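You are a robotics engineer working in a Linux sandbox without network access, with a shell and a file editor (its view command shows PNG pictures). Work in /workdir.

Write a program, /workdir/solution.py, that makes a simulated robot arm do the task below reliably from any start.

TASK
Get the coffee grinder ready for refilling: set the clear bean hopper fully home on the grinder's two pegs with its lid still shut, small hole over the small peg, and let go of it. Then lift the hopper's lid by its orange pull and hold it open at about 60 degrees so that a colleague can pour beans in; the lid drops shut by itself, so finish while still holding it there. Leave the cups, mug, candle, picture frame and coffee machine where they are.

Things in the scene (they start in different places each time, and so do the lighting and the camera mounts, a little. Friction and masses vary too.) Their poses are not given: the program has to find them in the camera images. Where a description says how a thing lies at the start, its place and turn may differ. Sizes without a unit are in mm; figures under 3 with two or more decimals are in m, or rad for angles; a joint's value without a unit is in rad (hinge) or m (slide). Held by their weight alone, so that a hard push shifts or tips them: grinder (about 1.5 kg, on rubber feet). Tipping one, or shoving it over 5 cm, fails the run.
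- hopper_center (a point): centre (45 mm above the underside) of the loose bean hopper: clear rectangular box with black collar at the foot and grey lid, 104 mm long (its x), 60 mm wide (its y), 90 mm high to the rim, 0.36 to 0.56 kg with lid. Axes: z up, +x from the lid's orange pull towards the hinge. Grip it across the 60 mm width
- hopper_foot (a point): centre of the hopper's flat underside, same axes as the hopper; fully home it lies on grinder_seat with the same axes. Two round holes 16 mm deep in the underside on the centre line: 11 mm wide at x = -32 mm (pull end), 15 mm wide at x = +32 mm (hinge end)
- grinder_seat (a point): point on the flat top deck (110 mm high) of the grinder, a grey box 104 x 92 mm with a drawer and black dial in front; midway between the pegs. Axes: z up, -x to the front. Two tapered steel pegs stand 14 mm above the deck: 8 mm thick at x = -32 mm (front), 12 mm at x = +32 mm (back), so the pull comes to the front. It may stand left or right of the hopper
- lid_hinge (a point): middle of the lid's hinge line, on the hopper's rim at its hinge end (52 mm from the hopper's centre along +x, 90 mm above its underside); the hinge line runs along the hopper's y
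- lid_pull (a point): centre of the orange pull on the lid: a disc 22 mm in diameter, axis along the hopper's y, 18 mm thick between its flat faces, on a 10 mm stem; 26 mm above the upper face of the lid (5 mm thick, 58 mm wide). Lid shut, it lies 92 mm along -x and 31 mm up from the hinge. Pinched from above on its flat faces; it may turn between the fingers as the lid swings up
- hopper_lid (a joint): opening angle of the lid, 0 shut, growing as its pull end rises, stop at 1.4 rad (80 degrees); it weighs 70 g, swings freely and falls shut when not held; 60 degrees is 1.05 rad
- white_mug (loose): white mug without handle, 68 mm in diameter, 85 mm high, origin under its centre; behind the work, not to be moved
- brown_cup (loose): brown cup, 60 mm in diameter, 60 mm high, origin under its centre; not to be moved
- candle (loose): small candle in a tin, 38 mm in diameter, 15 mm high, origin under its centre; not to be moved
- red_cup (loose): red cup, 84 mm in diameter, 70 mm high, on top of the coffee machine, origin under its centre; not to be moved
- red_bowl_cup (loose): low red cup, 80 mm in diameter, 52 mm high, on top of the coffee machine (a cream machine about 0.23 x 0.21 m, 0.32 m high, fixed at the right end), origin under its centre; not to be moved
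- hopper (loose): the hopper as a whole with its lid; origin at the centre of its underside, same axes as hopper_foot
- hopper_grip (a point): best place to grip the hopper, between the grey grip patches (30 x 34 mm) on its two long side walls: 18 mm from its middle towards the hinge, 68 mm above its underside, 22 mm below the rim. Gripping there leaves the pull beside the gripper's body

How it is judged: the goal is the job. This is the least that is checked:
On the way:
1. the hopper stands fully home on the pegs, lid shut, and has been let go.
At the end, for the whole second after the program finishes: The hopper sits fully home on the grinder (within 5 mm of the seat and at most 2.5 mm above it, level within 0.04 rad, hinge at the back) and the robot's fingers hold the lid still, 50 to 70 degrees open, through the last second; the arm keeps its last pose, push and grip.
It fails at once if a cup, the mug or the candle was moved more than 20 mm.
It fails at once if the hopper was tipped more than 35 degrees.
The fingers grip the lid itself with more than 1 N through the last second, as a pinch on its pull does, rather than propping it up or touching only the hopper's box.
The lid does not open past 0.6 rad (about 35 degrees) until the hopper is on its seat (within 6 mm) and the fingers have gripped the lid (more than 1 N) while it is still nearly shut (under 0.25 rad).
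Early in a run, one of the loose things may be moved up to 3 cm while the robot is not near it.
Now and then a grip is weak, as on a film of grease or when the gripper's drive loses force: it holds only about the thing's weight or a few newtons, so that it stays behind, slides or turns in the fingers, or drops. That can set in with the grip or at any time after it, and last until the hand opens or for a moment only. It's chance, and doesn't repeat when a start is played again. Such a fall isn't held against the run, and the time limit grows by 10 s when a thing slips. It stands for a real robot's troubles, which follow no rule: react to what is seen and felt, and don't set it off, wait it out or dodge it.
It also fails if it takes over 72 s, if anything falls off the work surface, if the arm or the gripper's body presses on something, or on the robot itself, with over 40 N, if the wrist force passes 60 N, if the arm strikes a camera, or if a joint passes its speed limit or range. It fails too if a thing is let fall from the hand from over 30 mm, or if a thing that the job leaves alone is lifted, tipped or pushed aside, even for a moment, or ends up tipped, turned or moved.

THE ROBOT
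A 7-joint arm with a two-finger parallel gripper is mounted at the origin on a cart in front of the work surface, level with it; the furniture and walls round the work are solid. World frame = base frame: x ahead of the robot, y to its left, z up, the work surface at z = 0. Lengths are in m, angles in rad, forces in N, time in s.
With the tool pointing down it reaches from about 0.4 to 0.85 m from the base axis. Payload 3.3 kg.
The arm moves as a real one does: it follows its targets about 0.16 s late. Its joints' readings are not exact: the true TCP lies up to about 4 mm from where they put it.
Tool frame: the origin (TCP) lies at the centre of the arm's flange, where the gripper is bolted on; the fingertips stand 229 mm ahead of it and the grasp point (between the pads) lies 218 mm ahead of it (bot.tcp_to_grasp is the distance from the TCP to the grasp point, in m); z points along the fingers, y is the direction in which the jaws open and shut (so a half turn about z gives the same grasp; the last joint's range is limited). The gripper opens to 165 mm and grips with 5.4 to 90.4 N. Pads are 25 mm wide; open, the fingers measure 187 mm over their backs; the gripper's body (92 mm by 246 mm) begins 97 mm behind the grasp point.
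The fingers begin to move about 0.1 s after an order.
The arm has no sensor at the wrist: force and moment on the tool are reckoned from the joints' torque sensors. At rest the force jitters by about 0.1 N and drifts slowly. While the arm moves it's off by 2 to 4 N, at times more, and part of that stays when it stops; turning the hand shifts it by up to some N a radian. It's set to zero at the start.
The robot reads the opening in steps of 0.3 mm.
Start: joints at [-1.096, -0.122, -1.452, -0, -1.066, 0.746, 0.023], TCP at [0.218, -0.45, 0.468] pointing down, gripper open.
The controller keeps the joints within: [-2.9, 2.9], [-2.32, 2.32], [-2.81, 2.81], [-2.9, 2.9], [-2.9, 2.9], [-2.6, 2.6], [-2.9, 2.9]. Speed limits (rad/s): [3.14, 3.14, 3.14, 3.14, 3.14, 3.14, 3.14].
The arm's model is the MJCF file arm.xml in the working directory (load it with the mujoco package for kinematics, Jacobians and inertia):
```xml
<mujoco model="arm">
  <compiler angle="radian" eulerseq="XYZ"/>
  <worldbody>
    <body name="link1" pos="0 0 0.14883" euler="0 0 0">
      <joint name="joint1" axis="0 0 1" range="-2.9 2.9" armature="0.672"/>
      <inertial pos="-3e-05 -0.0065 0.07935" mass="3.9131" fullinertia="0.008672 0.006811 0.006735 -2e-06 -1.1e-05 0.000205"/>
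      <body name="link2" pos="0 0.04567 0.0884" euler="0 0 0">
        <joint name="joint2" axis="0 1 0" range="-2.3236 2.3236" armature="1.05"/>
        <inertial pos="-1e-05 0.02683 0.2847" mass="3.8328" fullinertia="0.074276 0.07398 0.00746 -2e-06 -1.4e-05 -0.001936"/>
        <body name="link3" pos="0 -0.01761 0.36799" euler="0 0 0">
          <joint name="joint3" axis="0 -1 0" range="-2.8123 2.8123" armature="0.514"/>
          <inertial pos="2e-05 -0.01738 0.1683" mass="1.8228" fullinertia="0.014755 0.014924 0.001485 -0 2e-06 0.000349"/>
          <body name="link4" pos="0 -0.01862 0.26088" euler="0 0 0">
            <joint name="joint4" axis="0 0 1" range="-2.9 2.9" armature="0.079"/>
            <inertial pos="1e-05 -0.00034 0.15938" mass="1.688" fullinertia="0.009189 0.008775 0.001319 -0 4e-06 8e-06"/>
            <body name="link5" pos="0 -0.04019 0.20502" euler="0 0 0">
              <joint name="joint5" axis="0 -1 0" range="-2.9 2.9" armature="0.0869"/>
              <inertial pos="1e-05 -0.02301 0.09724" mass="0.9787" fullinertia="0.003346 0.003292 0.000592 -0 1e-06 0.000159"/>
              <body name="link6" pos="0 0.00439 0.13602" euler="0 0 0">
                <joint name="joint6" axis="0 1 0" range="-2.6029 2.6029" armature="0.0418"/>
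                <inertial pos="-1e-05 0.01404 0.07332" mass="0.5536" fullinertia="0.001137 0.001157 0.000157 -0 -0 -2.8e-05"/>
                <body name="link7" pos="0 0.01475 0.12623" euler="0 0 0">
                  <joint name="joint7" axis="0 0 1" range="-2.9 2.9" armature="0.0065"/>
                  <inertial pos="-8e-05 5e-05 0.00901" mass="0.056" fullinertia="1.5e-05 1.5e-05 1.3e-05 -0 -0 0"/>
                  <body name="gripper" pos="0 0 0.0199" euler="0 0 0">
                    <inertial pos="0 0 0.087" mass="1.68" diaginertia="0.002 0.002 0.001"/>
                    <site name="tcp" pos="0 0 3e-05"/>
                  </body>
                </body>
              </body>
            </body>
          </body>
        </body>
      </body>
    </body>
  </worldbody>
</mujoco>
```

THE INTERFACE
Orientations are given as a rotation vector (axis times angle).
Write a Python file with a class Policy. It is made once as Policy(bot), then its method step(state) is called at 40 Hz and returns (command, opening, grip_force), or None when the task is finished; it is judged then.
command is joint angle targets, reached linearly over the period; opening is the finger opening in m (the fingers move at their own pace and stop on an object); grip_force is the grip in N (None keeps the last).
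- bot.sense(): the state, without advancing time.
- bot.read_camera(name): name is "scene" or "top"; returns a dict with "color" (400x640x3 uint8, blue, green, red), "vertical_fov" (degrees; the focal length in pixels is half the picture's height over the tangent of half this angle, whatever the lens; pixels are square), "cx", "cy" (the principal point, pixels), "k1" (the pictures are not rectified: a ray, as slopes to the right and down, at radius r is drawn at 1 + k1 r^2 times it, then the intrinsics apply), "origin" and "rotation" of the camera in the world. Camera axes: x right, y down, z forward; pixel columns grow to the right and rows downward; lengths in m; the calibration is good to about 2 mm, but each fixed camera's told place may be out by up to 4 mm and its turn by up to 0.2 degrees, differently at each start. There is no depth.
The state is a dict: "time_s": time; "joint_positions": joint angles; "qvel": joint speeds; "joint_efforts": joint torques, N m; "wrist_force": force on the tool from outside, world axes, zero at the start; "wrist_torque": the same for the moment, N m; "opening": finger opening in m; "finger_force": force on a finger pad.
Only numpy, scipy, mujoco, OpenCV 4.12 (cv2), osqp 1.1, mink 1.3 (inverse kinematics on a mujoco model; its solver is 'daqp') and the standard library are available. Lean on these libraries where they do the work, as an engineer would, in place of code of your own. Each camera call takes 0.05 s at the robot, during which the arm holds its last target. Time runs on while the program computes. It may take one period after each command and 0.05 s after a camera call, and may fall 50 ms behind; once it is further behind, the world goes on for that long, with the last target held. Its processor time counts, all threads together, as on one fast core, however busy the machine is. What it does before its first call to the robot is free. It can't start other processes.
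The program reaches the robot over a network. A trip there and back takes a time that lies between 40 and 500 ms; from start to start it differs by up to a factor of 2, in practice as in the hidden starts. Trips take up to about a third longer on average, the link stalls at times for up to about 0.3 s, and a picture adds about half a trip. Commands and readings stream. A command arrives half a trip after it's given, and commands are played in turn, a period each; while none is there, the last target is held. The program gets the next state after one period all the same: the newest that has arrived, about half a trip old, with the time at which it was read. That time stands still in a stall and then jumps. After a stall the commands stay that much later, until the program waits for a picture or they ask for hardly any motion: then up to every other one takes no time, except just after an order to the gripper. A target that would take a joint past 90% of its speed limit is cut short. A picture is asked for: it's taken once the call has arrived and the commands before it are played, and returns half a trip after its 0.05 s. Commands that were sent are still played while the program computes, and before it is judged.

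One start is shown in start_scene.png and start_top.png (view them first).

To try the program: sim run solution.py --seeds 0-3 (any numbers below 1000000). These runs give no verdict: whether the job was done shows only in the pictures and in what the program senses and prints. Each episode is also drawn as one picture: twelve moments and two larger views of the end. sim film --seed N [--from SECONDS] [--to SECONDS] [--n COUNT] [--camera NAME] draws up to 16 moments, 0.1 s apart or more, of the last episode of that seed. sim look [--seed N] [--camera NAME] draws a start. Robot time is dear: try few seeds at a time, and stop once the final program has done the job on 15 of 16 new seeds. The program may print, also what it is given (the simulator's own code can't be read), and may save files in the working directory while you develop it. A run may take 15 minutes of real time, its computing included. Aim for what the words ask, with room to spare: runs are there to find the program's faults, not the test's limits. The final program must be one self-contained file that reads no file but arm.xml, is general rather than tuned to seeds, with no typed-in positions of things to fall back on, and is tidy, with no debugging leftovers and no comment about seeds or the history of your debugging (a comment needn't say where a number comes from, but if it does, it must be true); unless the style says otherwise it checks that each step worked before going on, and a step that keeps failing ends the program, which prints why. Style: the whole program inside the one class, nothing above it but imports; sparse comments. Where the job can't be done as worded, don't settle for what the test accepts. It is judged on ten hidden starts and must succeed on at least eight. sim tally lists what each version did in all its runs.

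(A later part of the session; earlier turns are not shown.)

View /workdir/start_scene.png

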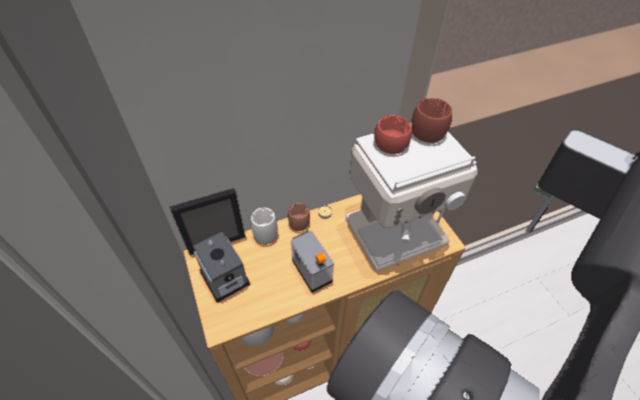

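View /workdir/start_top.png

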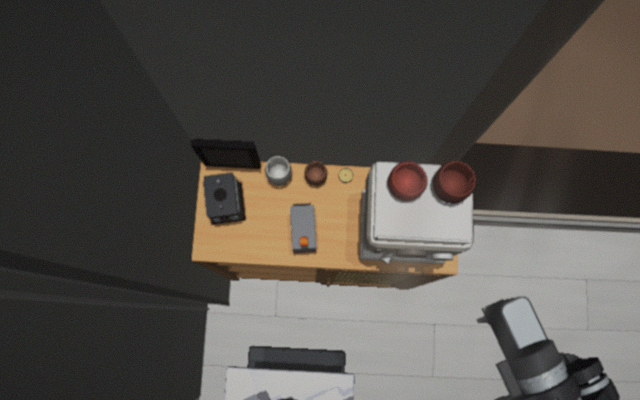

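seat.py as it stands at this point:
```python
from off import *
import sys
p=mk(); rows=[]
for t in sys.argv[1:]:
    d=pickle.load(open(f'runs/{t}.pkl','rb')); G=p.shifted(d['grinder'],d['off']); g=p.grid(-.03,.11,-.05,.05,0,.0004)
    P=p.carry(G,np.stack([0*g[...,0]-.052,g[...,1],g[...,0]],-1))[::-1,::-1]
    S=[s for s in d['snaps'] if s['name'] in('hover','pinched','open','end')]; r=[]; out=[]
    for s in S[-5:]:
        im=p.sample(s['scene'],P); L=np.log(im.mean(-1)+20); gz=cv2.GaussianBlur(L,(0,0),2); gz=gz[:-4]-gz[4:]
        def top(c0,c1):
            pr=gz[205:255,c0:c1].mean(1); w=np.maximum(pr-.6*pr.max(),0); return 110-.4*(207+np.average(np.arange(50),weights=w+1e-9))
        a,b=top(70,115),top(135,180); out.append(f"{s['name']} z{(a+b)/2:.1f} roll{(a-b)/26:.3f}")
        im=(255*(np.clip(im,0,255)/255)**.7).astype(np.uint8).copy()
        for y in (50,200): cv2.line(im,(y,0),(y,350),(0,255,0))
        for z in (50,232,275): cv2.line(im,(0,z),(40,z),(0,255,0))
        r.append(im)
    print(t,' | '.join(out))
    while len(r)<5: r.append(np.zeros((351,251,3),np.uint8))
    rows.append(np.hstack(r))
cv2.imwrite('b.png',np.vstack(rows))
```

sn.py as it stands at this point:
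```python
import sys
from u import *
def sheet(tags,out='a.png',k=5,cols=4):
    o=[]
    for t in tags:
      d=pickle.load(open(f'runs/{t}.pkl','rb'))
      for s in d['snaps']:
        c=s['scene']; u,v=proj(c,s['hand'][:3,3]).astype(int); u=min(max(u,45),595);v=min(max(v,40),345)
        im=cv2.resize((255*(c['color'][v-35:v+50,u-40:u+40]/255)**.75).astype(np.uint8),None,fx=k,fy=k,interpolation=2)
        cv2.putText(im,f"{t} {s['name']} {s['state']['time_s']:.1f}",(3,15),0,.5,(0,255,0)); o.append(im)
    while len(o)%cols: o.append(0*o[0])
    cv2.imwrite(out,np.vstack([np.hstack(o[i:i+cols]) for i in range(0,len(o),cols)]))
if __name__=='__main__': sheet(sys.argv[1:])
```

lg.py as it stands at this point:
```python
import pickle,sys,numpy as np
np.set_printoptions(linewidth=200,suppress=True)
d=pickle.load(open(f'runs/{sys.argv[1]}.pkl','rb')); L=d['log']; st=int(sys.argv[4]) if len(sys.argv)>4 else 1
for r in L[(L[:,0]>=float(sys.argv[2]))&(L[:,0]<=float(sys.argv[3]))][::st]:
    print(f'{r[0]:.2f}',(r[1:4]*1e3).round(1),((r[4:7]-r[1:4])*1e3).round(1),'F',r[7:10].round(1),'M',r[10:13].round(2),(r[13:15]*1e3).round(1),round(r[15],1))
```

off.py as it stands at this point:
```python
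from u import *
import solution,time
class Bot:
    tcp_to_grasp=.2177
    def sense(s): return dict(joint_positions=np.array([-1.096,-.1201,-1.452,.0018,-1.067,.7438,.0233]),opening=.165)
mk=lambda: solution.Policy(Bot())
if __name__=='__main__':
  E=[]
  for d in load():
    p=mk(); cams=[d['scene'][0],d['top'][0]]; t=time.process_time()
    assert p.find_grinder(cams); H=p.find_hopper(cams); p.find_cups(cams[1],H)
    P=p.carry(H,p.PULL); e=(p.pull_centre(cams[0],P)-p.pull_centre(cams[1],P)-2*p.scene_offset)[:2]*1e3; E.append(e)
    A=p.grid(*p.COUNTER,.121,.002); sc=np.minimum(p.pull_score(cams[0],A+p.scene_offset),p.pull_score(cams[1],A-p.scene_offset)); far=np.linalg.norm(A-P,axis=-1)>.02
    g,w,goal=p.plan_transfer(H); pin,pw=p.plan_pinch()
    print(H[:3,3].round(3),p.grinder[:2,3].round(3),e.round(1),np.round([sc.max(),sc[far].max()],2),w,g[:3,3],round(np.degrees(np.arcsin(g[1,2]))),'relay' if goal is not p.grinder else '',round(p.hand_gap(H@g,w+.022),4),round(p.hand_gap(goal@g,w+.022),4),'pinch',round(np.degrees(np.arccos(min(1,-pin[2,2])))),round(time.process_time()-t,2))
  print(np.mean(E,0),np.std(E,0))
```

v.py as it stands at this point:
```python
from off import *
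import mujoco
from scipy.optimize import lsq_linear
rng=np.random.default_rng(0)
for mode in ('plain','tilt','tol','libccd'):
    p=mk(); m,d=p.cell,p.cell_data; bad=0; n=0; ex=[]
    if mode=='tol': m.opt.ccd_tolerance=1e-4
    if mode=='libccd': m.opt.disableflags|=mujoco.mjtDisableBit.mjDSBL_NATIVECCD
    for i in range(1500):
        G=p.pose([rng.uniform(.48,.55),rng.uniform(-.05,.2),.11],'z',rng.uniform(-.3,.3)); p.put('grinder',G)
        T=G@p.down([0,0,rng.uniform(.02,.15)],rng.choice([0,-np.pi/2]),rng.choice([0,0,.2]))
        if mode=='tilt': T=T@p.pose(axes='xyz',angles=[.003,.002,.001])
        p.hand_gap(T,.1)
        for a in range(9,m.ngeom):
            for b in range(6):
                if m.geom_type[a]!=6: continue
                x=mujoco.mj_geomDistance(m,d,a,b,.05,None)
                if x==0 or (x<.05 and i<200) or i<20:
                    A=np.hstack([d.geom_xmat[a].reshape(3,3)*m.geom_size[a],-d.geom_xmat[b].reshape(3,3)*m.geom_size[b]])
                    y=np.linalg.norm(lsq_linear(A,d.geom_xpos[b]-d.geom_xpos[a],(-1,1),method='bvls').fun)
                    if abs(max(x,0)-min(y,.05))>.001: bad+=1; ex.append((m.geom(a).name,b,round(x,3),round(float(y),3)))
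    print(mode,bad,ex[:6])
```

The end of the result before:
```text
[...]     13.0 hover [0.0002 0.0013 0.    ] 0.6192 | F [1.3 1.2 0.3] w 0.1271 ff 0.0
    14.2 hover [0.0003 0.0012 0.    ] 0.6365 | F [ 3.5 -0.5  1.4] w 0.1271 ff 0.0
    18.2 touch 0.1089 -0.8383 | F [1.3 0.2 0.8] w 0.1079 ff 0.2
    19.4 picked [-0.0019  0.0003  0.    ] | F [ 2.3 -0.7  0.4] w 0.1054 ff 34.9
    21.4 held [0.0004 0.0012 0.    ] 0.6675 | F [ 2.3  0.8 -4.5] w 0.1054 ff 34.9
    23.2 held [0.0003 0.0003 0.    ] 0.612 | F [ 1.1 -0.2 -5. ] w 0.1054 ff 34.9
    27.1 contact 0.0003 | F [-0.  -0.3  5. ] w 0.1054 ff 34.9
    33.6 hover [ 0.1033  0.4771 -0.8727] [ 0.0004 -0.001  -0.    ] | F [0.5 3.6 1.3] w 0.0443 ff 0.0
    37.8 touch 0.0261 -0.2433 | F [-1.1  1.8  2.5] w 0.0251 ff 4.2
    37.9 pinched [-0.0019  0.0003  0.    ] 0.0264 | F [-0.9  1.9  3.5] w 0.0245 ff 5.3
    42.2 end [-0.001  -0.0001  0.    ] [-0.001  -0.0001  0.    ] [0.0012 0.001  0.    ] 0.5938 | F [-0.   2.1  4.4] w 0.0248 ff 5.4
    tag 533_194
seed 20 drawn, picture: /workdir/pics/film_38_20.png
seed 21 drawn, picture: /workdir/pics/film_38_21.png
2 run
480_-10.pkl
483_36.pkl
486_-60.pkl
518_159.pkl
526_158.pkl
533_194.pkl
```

```bash
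cd /workdir; python seat.py 483_36 526_158 480_-10 486_-60 533_194; python - <<'E'
from sn import *
sheet(['483_36','486_-60','533_194'],cols=5,k=4)
E
python lg.py 533_194 35 38.3 3;  python lg.py 526_158 34.5 36.3 3
```

View /workdir/a.png

View /workdir/b.png

View /workdir/pics/film_38_21.png

```text
483_36 hover z13.1 roll0.008 | pinched z13.1 roll0.002 | end z13.4 roll-0.013
526_158 hover z14.9 roll0.022 | pinched z14.9 roll0.022 | end z14.5 roll-0.022
480_-10 hover z14.6 roll-0.012 | pinched z14.6 roll-0.022 | end z14.7 roll-0.027
486_-60 hover z14.5 roll0.003 | pinched z13.9 roll-0.032 | end z13.4 roll-0.018
533_194 hover z16.2 roll-0.045 | pinched z16.3 roll-0.044 | end z16.4 roll-0.047
35.02 [491.7 200.5 259.3] [  0.1  -0.4 -11.8] F [0.5 1.6 1.2] M [-1.01  0.04  0.28] [44.3 44.4] 0.0
35.09 [491.7 200.5 256.1] [  0.2  -0.4 -11.5] F [0.4 0.9 1.5] M [-1.03  0.01  0.17] [44.3 44.4] 0.0
35.17 [491.7 200.4 252.7] [  0.2  -0.4 -10.8] F [1.3 0.1 0.7] M [-0.86  0.14  0.24] [44.3 44.4] 0.0
35.24 [491.7 200.3 249.5] [ 0.2 -0.4 -9.8] F [ 0.9  0.3 -0. ] M [-0.75  0.2   0.19] [44.3 44.4] 0.0
35.31 [491.7 200.2 246.8] [ 0.2 -0.3 -8.8] F [2.1 1.  0.7] M [-0.91  0.15  0.49] [44.3 44.4] 0.0
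35.39 [491.7 200.2 243.8] [ 0.2 -0.3 -7.1] F [1.9 1.5 0.7] M [-0.95  0.14  0.49] [44.3 44.4] 0.0
35.47 [491.8 200.2 241.5] [ 0.1 -0.3 -5.6] F [0.7 1.6 1.2] M [-1.04  0.03  0.32] [44.3 44.4] 0.0
35.54 [491.8 200.1 239.5] [ 0.2 -0.3 -4.1] F [0.1 1.6 1.1] M [-1.03  0.02  0.19] [44.3 44.4] 0.0
35.62 [491.8 200.1 238. ] [ 0.1 -0.2 -2.8] F [0.4 1.3 1.8] M [-1.13 -0.06  0.23] [44.3 44.4] 0.0
35.69 [491.8 200.  236.9] [ 0.1 -0.2 -1.7] F [-0.2  1.3  2.4] M [-1.25 -0.16  0.11] [44.3 44.4] 0.0
35.77 [491.8 200.1 236.3] [ 0.1 -0.2 -1. ] F [-0.8  1.5  1.8] M [-1.13 -0.09  0.05] [44.3 44.4] 0.0
35.84 [491.9 200.  235.9] [ 0.1 -0.2 -0.7] F [-0.4  1.5  2.1] M [-1.16 -0.1   0.13] [44.3 44.4] 0.0
35.92 [491.9 200.  235.8] [ 0.1 -0.2 -0.5] F [-0.2  1.9  2.1] M [-1.16 -0.1   0.19] [44.3 44.4] 0.0
35.98 [491.9 200.1 235.7] [ 0.  -0.2 -0.5] F [-0.3  1.9  2. ] M [-1.16 -0.1   0.19] [44.3 44.4] 0.0
36.07 [491.9 200.  235.7] [ 0.  -0.2 -0.5] F [-0.4  1.8  2. ] M [-1.18 -0.11  0.15] [44.3 44.4] 0.0
36.14 [491.9 200.  235.7] [ 0.  -0.1 -0.4] F [-0.2  2.   2. ] M [-1.16 -0.1   0.16] [44.3 44.4] 0.0
36.22 [491.9 199.9 235.5] [ 0.  -0.1 -0.3] F [-0.4  1.9  2.1] M [-1.18 -0.11  0.18] [44.3 43.4] 0.0
36.29 [491.9 199.9 235.5] [-0.  -0.  -0.2] F [-0.2  1.9  2.1] M [-1.19 -0.1   0.21] [44.3 42.3] 0.0
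36.37 [491.9 199.9 235.4] [-0.  -0.  -0.1] F [-0.2  1.8  2.2] M [-1.18 -0.11  0.2 ] [44.3 41.3] 0.0
36.44 [492.  199.9 235.4] [-0.  -0.  -0.1] F [-0.3  1.8  2.2] M [-1.2  -0.11  0.2 ] [43.7 40.2] 0.0
36.52 [492.  199.8 235.4] [-0.1  0.  -0.1] F [-0.3  1.9  2.2] M [-1.2  -0.11  0.2 ] [42.8 39.2] 0.0
36.58 [492.  199.8 235.3] [-0.   0.  -0.1] F [-0.2  2.   2.4] M [-1.22 -0.13  0.21] [41.8 38.1] 0.0
36.67 [491.9 199.8 235.2] [0. 0. 0.] F [-0.3  1.9  2.5] M [-1.24 -0.14  0.2 ] [40.6 37.1] 0.0
36.73 [491.9 199.8 235.2] [-0.  0.  0.] F [-0.3  1.9  2.5] M [-1.23 -0.17  0.18] [39.7 36. ] 0.0
36.81 [491.9 199.8 235.2] [0. 0. 0.] F [-0.3  1.9  2.5] M [-1.25 -0.15  0.19] [38.8 35. ] 0.0
36.89 [491.9 199.8 235.2] [0. 0. 0.] F [-0.3  1.9  2.6] M [-1.26 -0.18  0.21] [37.5 33.9] 0.0
36.97 [491.9 199.9 235.2] [ 0. -0.  0.] F [-0.2  1.9  2.5] M [-1.27 -0.16  0.2 ] [36.6 32.9] 0.0
37.03 [491.9 199.8 235.2] [0.  0.  0.1] F [-0.3  1.9  2.5] M [-1.26 -0.17  0.18] [35.6 31.8] 0.0
37.11 [491.9 199.8 235.2] [0. 0. 0.] F [-0.3  2.   2.6] M [-1.26 -0.17  0.2 ] [34.4 30.8] 0.0
37.19 [491.9 199.8 235.2] [0.  0.  0.1] F [-0.3  1.9  2.6] M [-1.25 -0.18  0.2 ] [33.5 29.7] 0.0
37.27 [491.9 199.8 235.2] [ 0.  -0.   0.1] F [-0.3  1.8  2.6] M [-1.26 -0.15  0.19] [32.2 28.7] 0.0
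37.33 [491.9 199.8 235.2] [0. 0. 0.] F [-0.3  1.9  2.5] M [-1.25 -0.17  0.19] [31.3 27.6] 0.0
37.42 [491.9 199.8 235.2] [0.  0.  0.1] F [-0.4  1.8  2.6] M [-1.24 -0.17  0.18] [30.4 26.6] 0.0
37.49 [491.9 199.9 235.2] [ 0. -0.  0.] F [-0.4  1.9  2.6] M [-1.26 -0.18  0.17] [29.1 25.5] 0.0
37.57 [491.9 199.9 235.2] [ 0. -0.  0.] F [-0.4  1.9  2.6] M [-1.27 -0.17  0.17] [28.2 24.5] 0.0
37.64 [491.9 199.8 235.2] [0.1 0.  0.1] F [-0.4  1.9  2.5] M [-1.24 -0.15  0.18] [27.  23.4] 0.0
37.72 [491.9 199.6 235.1] [0.  0.2 0.2] F [-0.5  1.7  2. ] M [-1.38 -0.08  0.23] [26.  22.4] 0.3
37.79 [491.9 199.4 235. ] [0.  0.5 0.2] F [-1.1  1.8  2.5] M [-1.29 -0.05  0.24] [25.1 21.4] 4.2
37.86 [491.9 199.5 235. ] [0.1 0.4 0.2] F [-1.   1.3  2.8] M [-1.48 -0.06  0.19] [24.2 21.4] 15.7
38.14 [491.9 199.5 235. ] [0.  0.4 0.3] F [-0.8  1.5  3.3] M [-1.35 -0.1   0.25] [24.8 21.4] 5.4
38.22 [491.9 199.5 235. ] [0.1 0.4 0.3] F [-0.8  1.4  3.3] M [-1.36 -0.09  0.25] [24.8 21.4] 5.4
38.28 [491.9 199.4 235. ] [0.1 0.4 0.6] F [-0.7  1.4  3.3] M [-1.34 -0.1   0.23] [24.8 21.4] 5.4
34.60 [487.6 164.3 233.3] [ 0.  -0.1 -0. ] F [-0.7 -0.6  0.3] M [-0.3   0.03  0.04] [31.3 28.1] 0.0
34.67 [487.6 164.3 233.3] [ 0.  -0.1 -0. ] F [-0.8 -0.6  0.3] M [-0.31  0.02  0.04] [30.7 27.1] 0.0
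34.75 [487.5 164.3 233.3] [ 0.  -0.1 -0. ] F [-0.7 -0.5  0.3] M [-0.31  0.03  0.04] [30.4 26. ] 0.0
34.83 [487.5 164.3 233.3] [ 0.  -0.1 -0. ] F [-0.7 -0.6  0.2] M [-0.31  0.03  0.05] [29.4 25. ] 0.0
34.90 [487.5 164.3 233.3] [ 0.  -0.1 -0. ] F [-0.8 -0.7  0.2] M [-0.32  0.02  0.04] [28.5 23.9] 0.0
34.98 [487.6 164.3 233.3] [ 0.  -0.1 -0. ] F [-0.8 -0.6  0.3] M [-0.3   0.04  0.04] [27.3 22.9] 0.0
35.05 [487.5 164.3 233.3] [ 0.  -0.1 -0. ] F [-0.8 -0.6  0.2] M [-0.3   0.03  0.03] [26.4 21.8] 0.0
35.12 [487.5 164.3 233.3] [ 0.  -0.1 -0. ] F [-0.8 -0.6  0.2] M [-0.31  0.02  0.04] [25.4 20.8] 0.0
35.20 [487.5 164.3 233.3] [ 0.  -0.2 -0. ] F [-0.8 -0.6  0.2] M [-0.3   0.02  0.05] [24.2 19.7] 0.0
35.27 [487.5 164.3 233.3] [ 0.  -0.1 -0. ] F [-0.7 -0.6  0.2] M [-0.3   0.03  0.04] [23.2 18.7] 0.0
35.35 [487.6 164.3 233.4] [ 0.  -0.1 -0. ] F [-0.7 -0.6  0.1] M [-0.27  0.04  0.02] [22.3 17.6] 0.7
35.42 [487.5 164.2 233.3] [ 0.1 -0.   0. ] F [-1.  -0.9  1. ] M [-0.48  0.12  0.02] [21.4 17.7] 13.1
35.50 [487.5 163.8 233.4] [ 0.   0.4 -0. ] F [-2.5 -1.3  3.6] M [-0.72  0.51  0.07] [20.8 17.7] 35.1
35.83 [487.7 164.  233.3] [-0.1  0.2  0. ] F [ 1.  -0.2 -0.1] M [-0.39  0.09 -0.06] [21.7 17.7] 5.4
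35.90 [487.6 164.  233.3] [-0.   0.1  0.2] F [ 0.9 -0.1 -0.3] M [-0.38  0.09 -0.06] [21.7 17.7] 5.4
35.98 [487.7 164.  233.4] [0.1 0.1 0.5] F [ 1.1  0.1 -0.5] M [-0.39  0.09 -0.07] [21.7 17.7] 5.4
36.05 [487.7 164.  233.3] [0.3 0.1 1.2] F [ 1.   0.1 -0.4] M [-0.37  0.09 -0.07] [21.7 17.7] 5.4
36.12 [487.6 164.1 233.3] [ 0.7 -0.   2.2] F [ 1.   0.1 -0.4] M [-0.39  0.09 -0.06] [21.7 17.7] 5.4
36.20 [487.7 164.  233.4] [ 1.1 -0.1  3.5] F [ 0.8  0.2 -0.4] M [-0.37  0.13 -0.06] [21.7 17.7] 5.4
36.27 [487.6 163.8 233.4] [ 1.9 -0.   5.2] F [ 1.1  0.3 -1.1] M [-0.41  0.   -0.08] [21.7 17.7] 5.4
```

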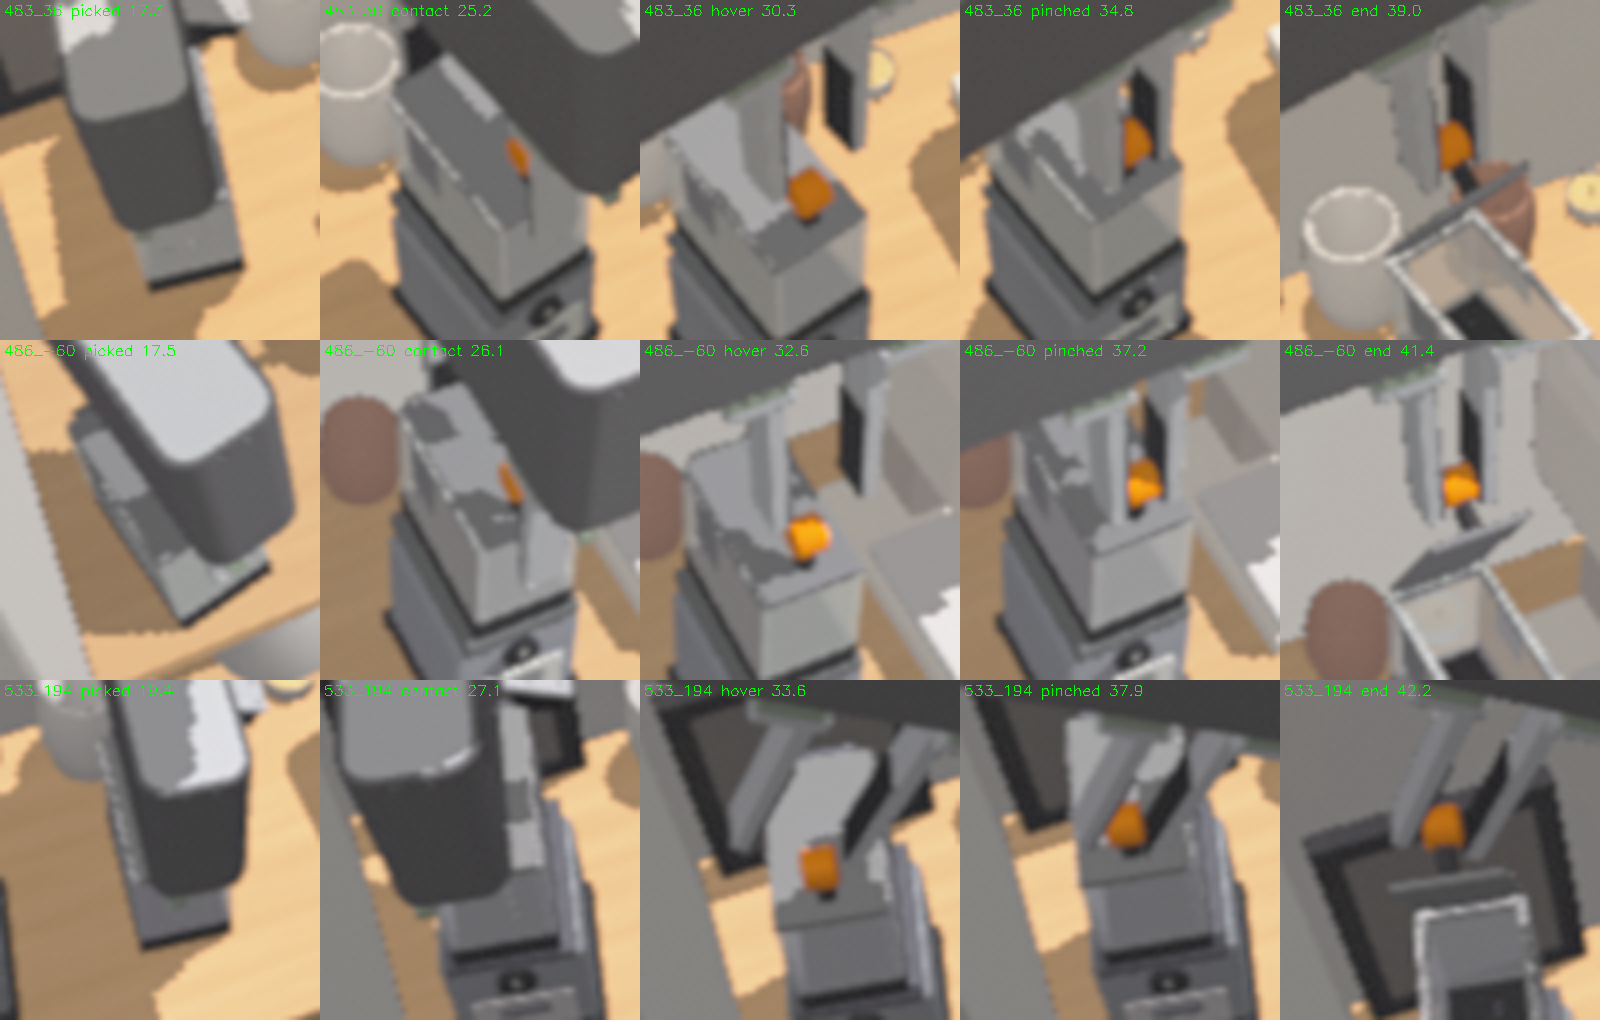

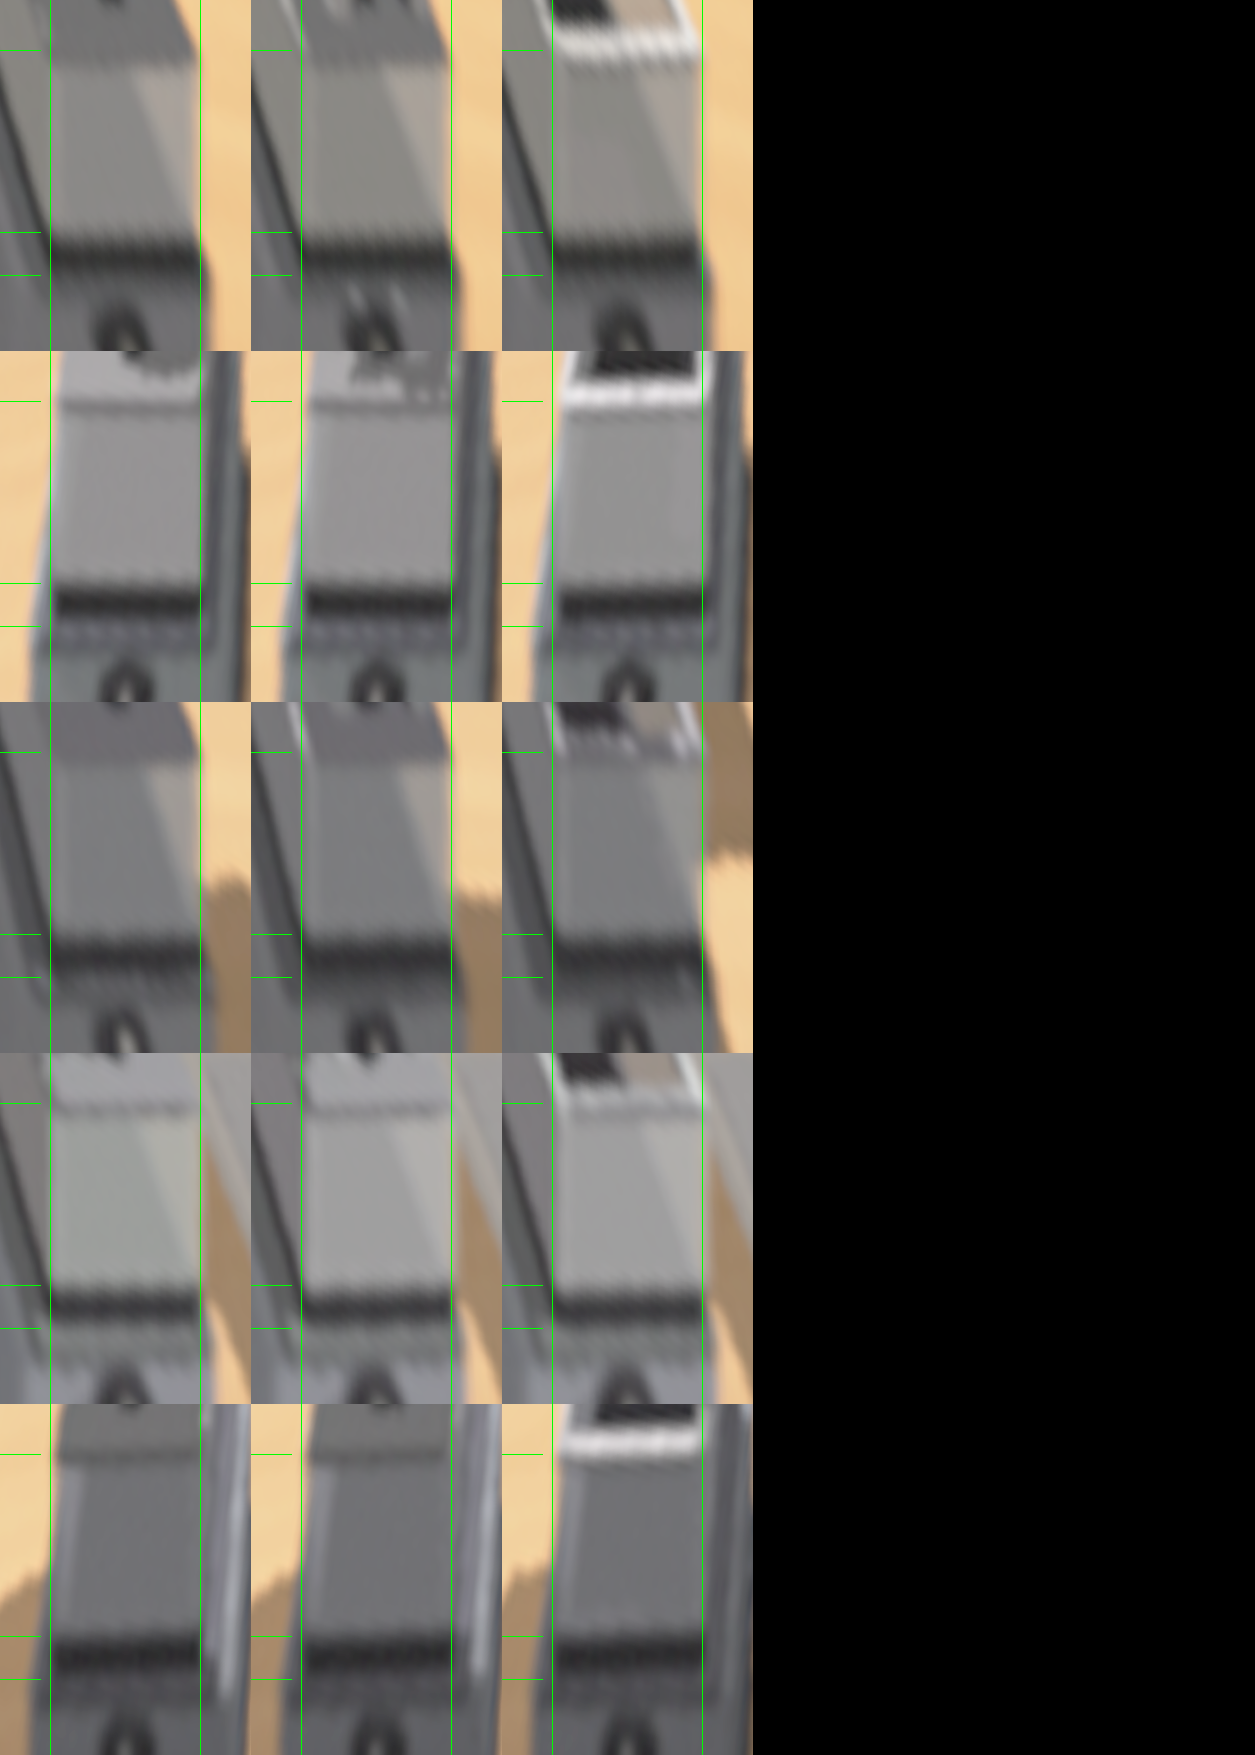

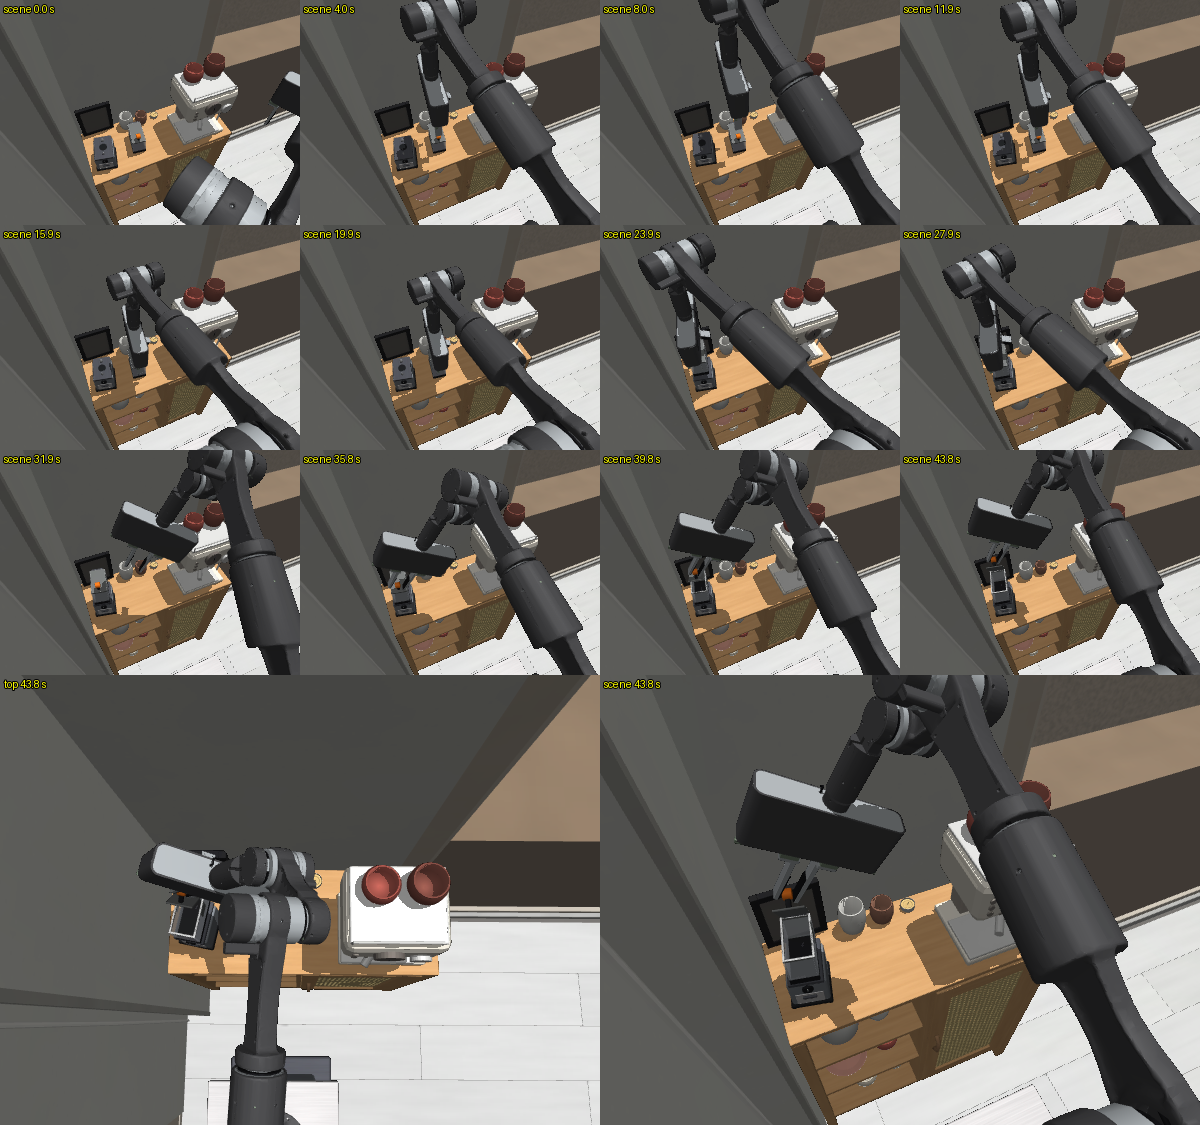

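```bash
cd /workdir; cat > v.py <<'E'
from off import *
for f in sorted(glob.glob('runs/*.pkl')):
    d=pickle.load(open(f,'rb')); p=mk(); p.grinder=d['grinder']; p.scene_offset=d['off']; print(f)
    for s in d['snaps']:
        p.target=s['hand']; p.state=s['state']
        if s['name']=='contact': print('  seat',p.outline_error(s['scene'],p.grinder).round(4),round(p.last_score,2))
        if s['name'] in('pinched','end'):
            P=p.swing(0 if s['name']=='pinched' else 1.05); A=P+p.grid(-.03,.03,-.03,.03,0,.002); print('  ',s['name'],p.pull_error(s['scene'],P).round(4),p.pull_score(s['scene'],A).max().round(2))
    r=[]
    for n,t,c,T in d['cams']:
        e=p.grinder[:3,3]; A=e+p.grid(-.07,.07,-.07,.07,0,.002); sc=p.throat_score(c,A)*(np.linalg.norm(A-e,axis=-1)<.04)
        r.append(f"{n[0]}{t:.0f}:{sc.max():.2f}/{np.linalg.norm(A.reshape(-1,3)[sc.argmax()]-e)*1e3:.0f}")
    print('  ',*r)
r=[]
for d in load():
    p=mk(); cams=[d['scene'][0],d['top'][0]]; p.find_grinder(cams); A=p.grid(*p.COUNTER,.11,.002); S=[p.throat_score(c,A) for c in cams]; far=np.linalg.norm(A-p.grinder[:3,3],axis=-1)>.015
    r.append([S[0][~far].max(),S[1][~far].max(),S[0][far].max(),S[1][far].max(),(S[0]+S[1])[far].max()])
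print(np.min(r,0).round(2),np.max(r,0).round(2))
E
python v.py
```

```text
runs/480_-10.pkl
  seat [-0.0002 -0.0017  0.    ] 0.54
   pinched [-0.0017 -0.0052  0.    ] 0.72
   end [-0.0031 -0.0043  0.    ] 0.76
   s2:0.58/3 t2:0.21/3 s5:0.58/3 s8:0.58/3 t8:0.22/3 s11:0.58/2 s12:0.13/6 s20:0.58/3 s21:0.14/39 s29:0.04/33 s36:0.30/39 s37:0.28/39
runs/483_36.pkl
  seat [ 0.0005 -0.0039  0.    ] 0.6
   pinched [-0.0024 -0.0059  0.    ] 0.68
   end [-0.0042 -0.0052  0.    ] 0.74
   s2:0.78/3 t2:0.96/3 s5:0.78/3 s8:0.78/3 t8:0.99/3 s12:0.78/3 s13:0.78/3 s19:0.78/3 s21:0.16/37 s30:0.04/33 s38:0.32/34 s38:0.31/33
runs/486_-60.pkl
  seat [ 0.0011 -0.0033  0.    ] 0.64
   pinched [-0.0022 -0.0049  0.    ] 0.82
   end [-0.0025 -0.0051  0.    ] 0.84
   s2:0.49/2 t2:0.54/2 s5:0.01/26 s8:0.49/2 t8:0.58/2 s11:-0.00/99 s13:-0.00/99 s20:0.01/37 s22:0.16/34 s33:0.04/28 s40:0.21/37 s41:0.22/37
runs/518_159.pkl
  seat [0.0009 0.0003 0.    ] 0.51
   pinched [-0.0001 -0.0017 -0.    ] 0.55
   s2:0.48/2 t2:0.76/4 s5:0.49/2 s8:0.48/2 t8:0.76/4 s11:0.49/2 s12:0.49/2 s19:0.49/2 s21:0.12/38 s32:-0.00/99 s38:0.34/24 s40:0.04/32 s42:0.05/38
runs/526_158.pkl
  seat [0.0012 0.0009 0.    ] 0.66
   pinched [-0.0015 -0.0017 -0.    ] 0.84
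   end [-0.0032 -0.0009  0.    ] 0.81
   s2:0.77/29 t2:0.65/29 s5:0.77/3 s8:0.76/3 t8:0.63/4 s12:0.76/3 s13:0.77/3 s20:0.77/3 s22:0.28/37 s32:0.00/16 s39:0.17/34 s39:0.18/34
runs/533_194.pkl
  seat [0.0018 0.0028 0.    ] 0.52
   pinched [-0.0015 -0.002  -0.    ] 0.81
   end [-0.001  -0.0001  0.    ] 0.8
   s2:0.65/22 t2:0.50/22 s5:0.27/6 s6:0.47/3 s9:0.67/2 t9:0.50/2 s13:0.27/6 s14:0.48/3 s21:0.43/6 s23:0.19/28 s34:-0.00/99 s41:0.09/31 s42:0.09/31
[0.33 0.38 0.19 0.02 0.07] [0.78 0.95 0.57 0.55 0.64]
```

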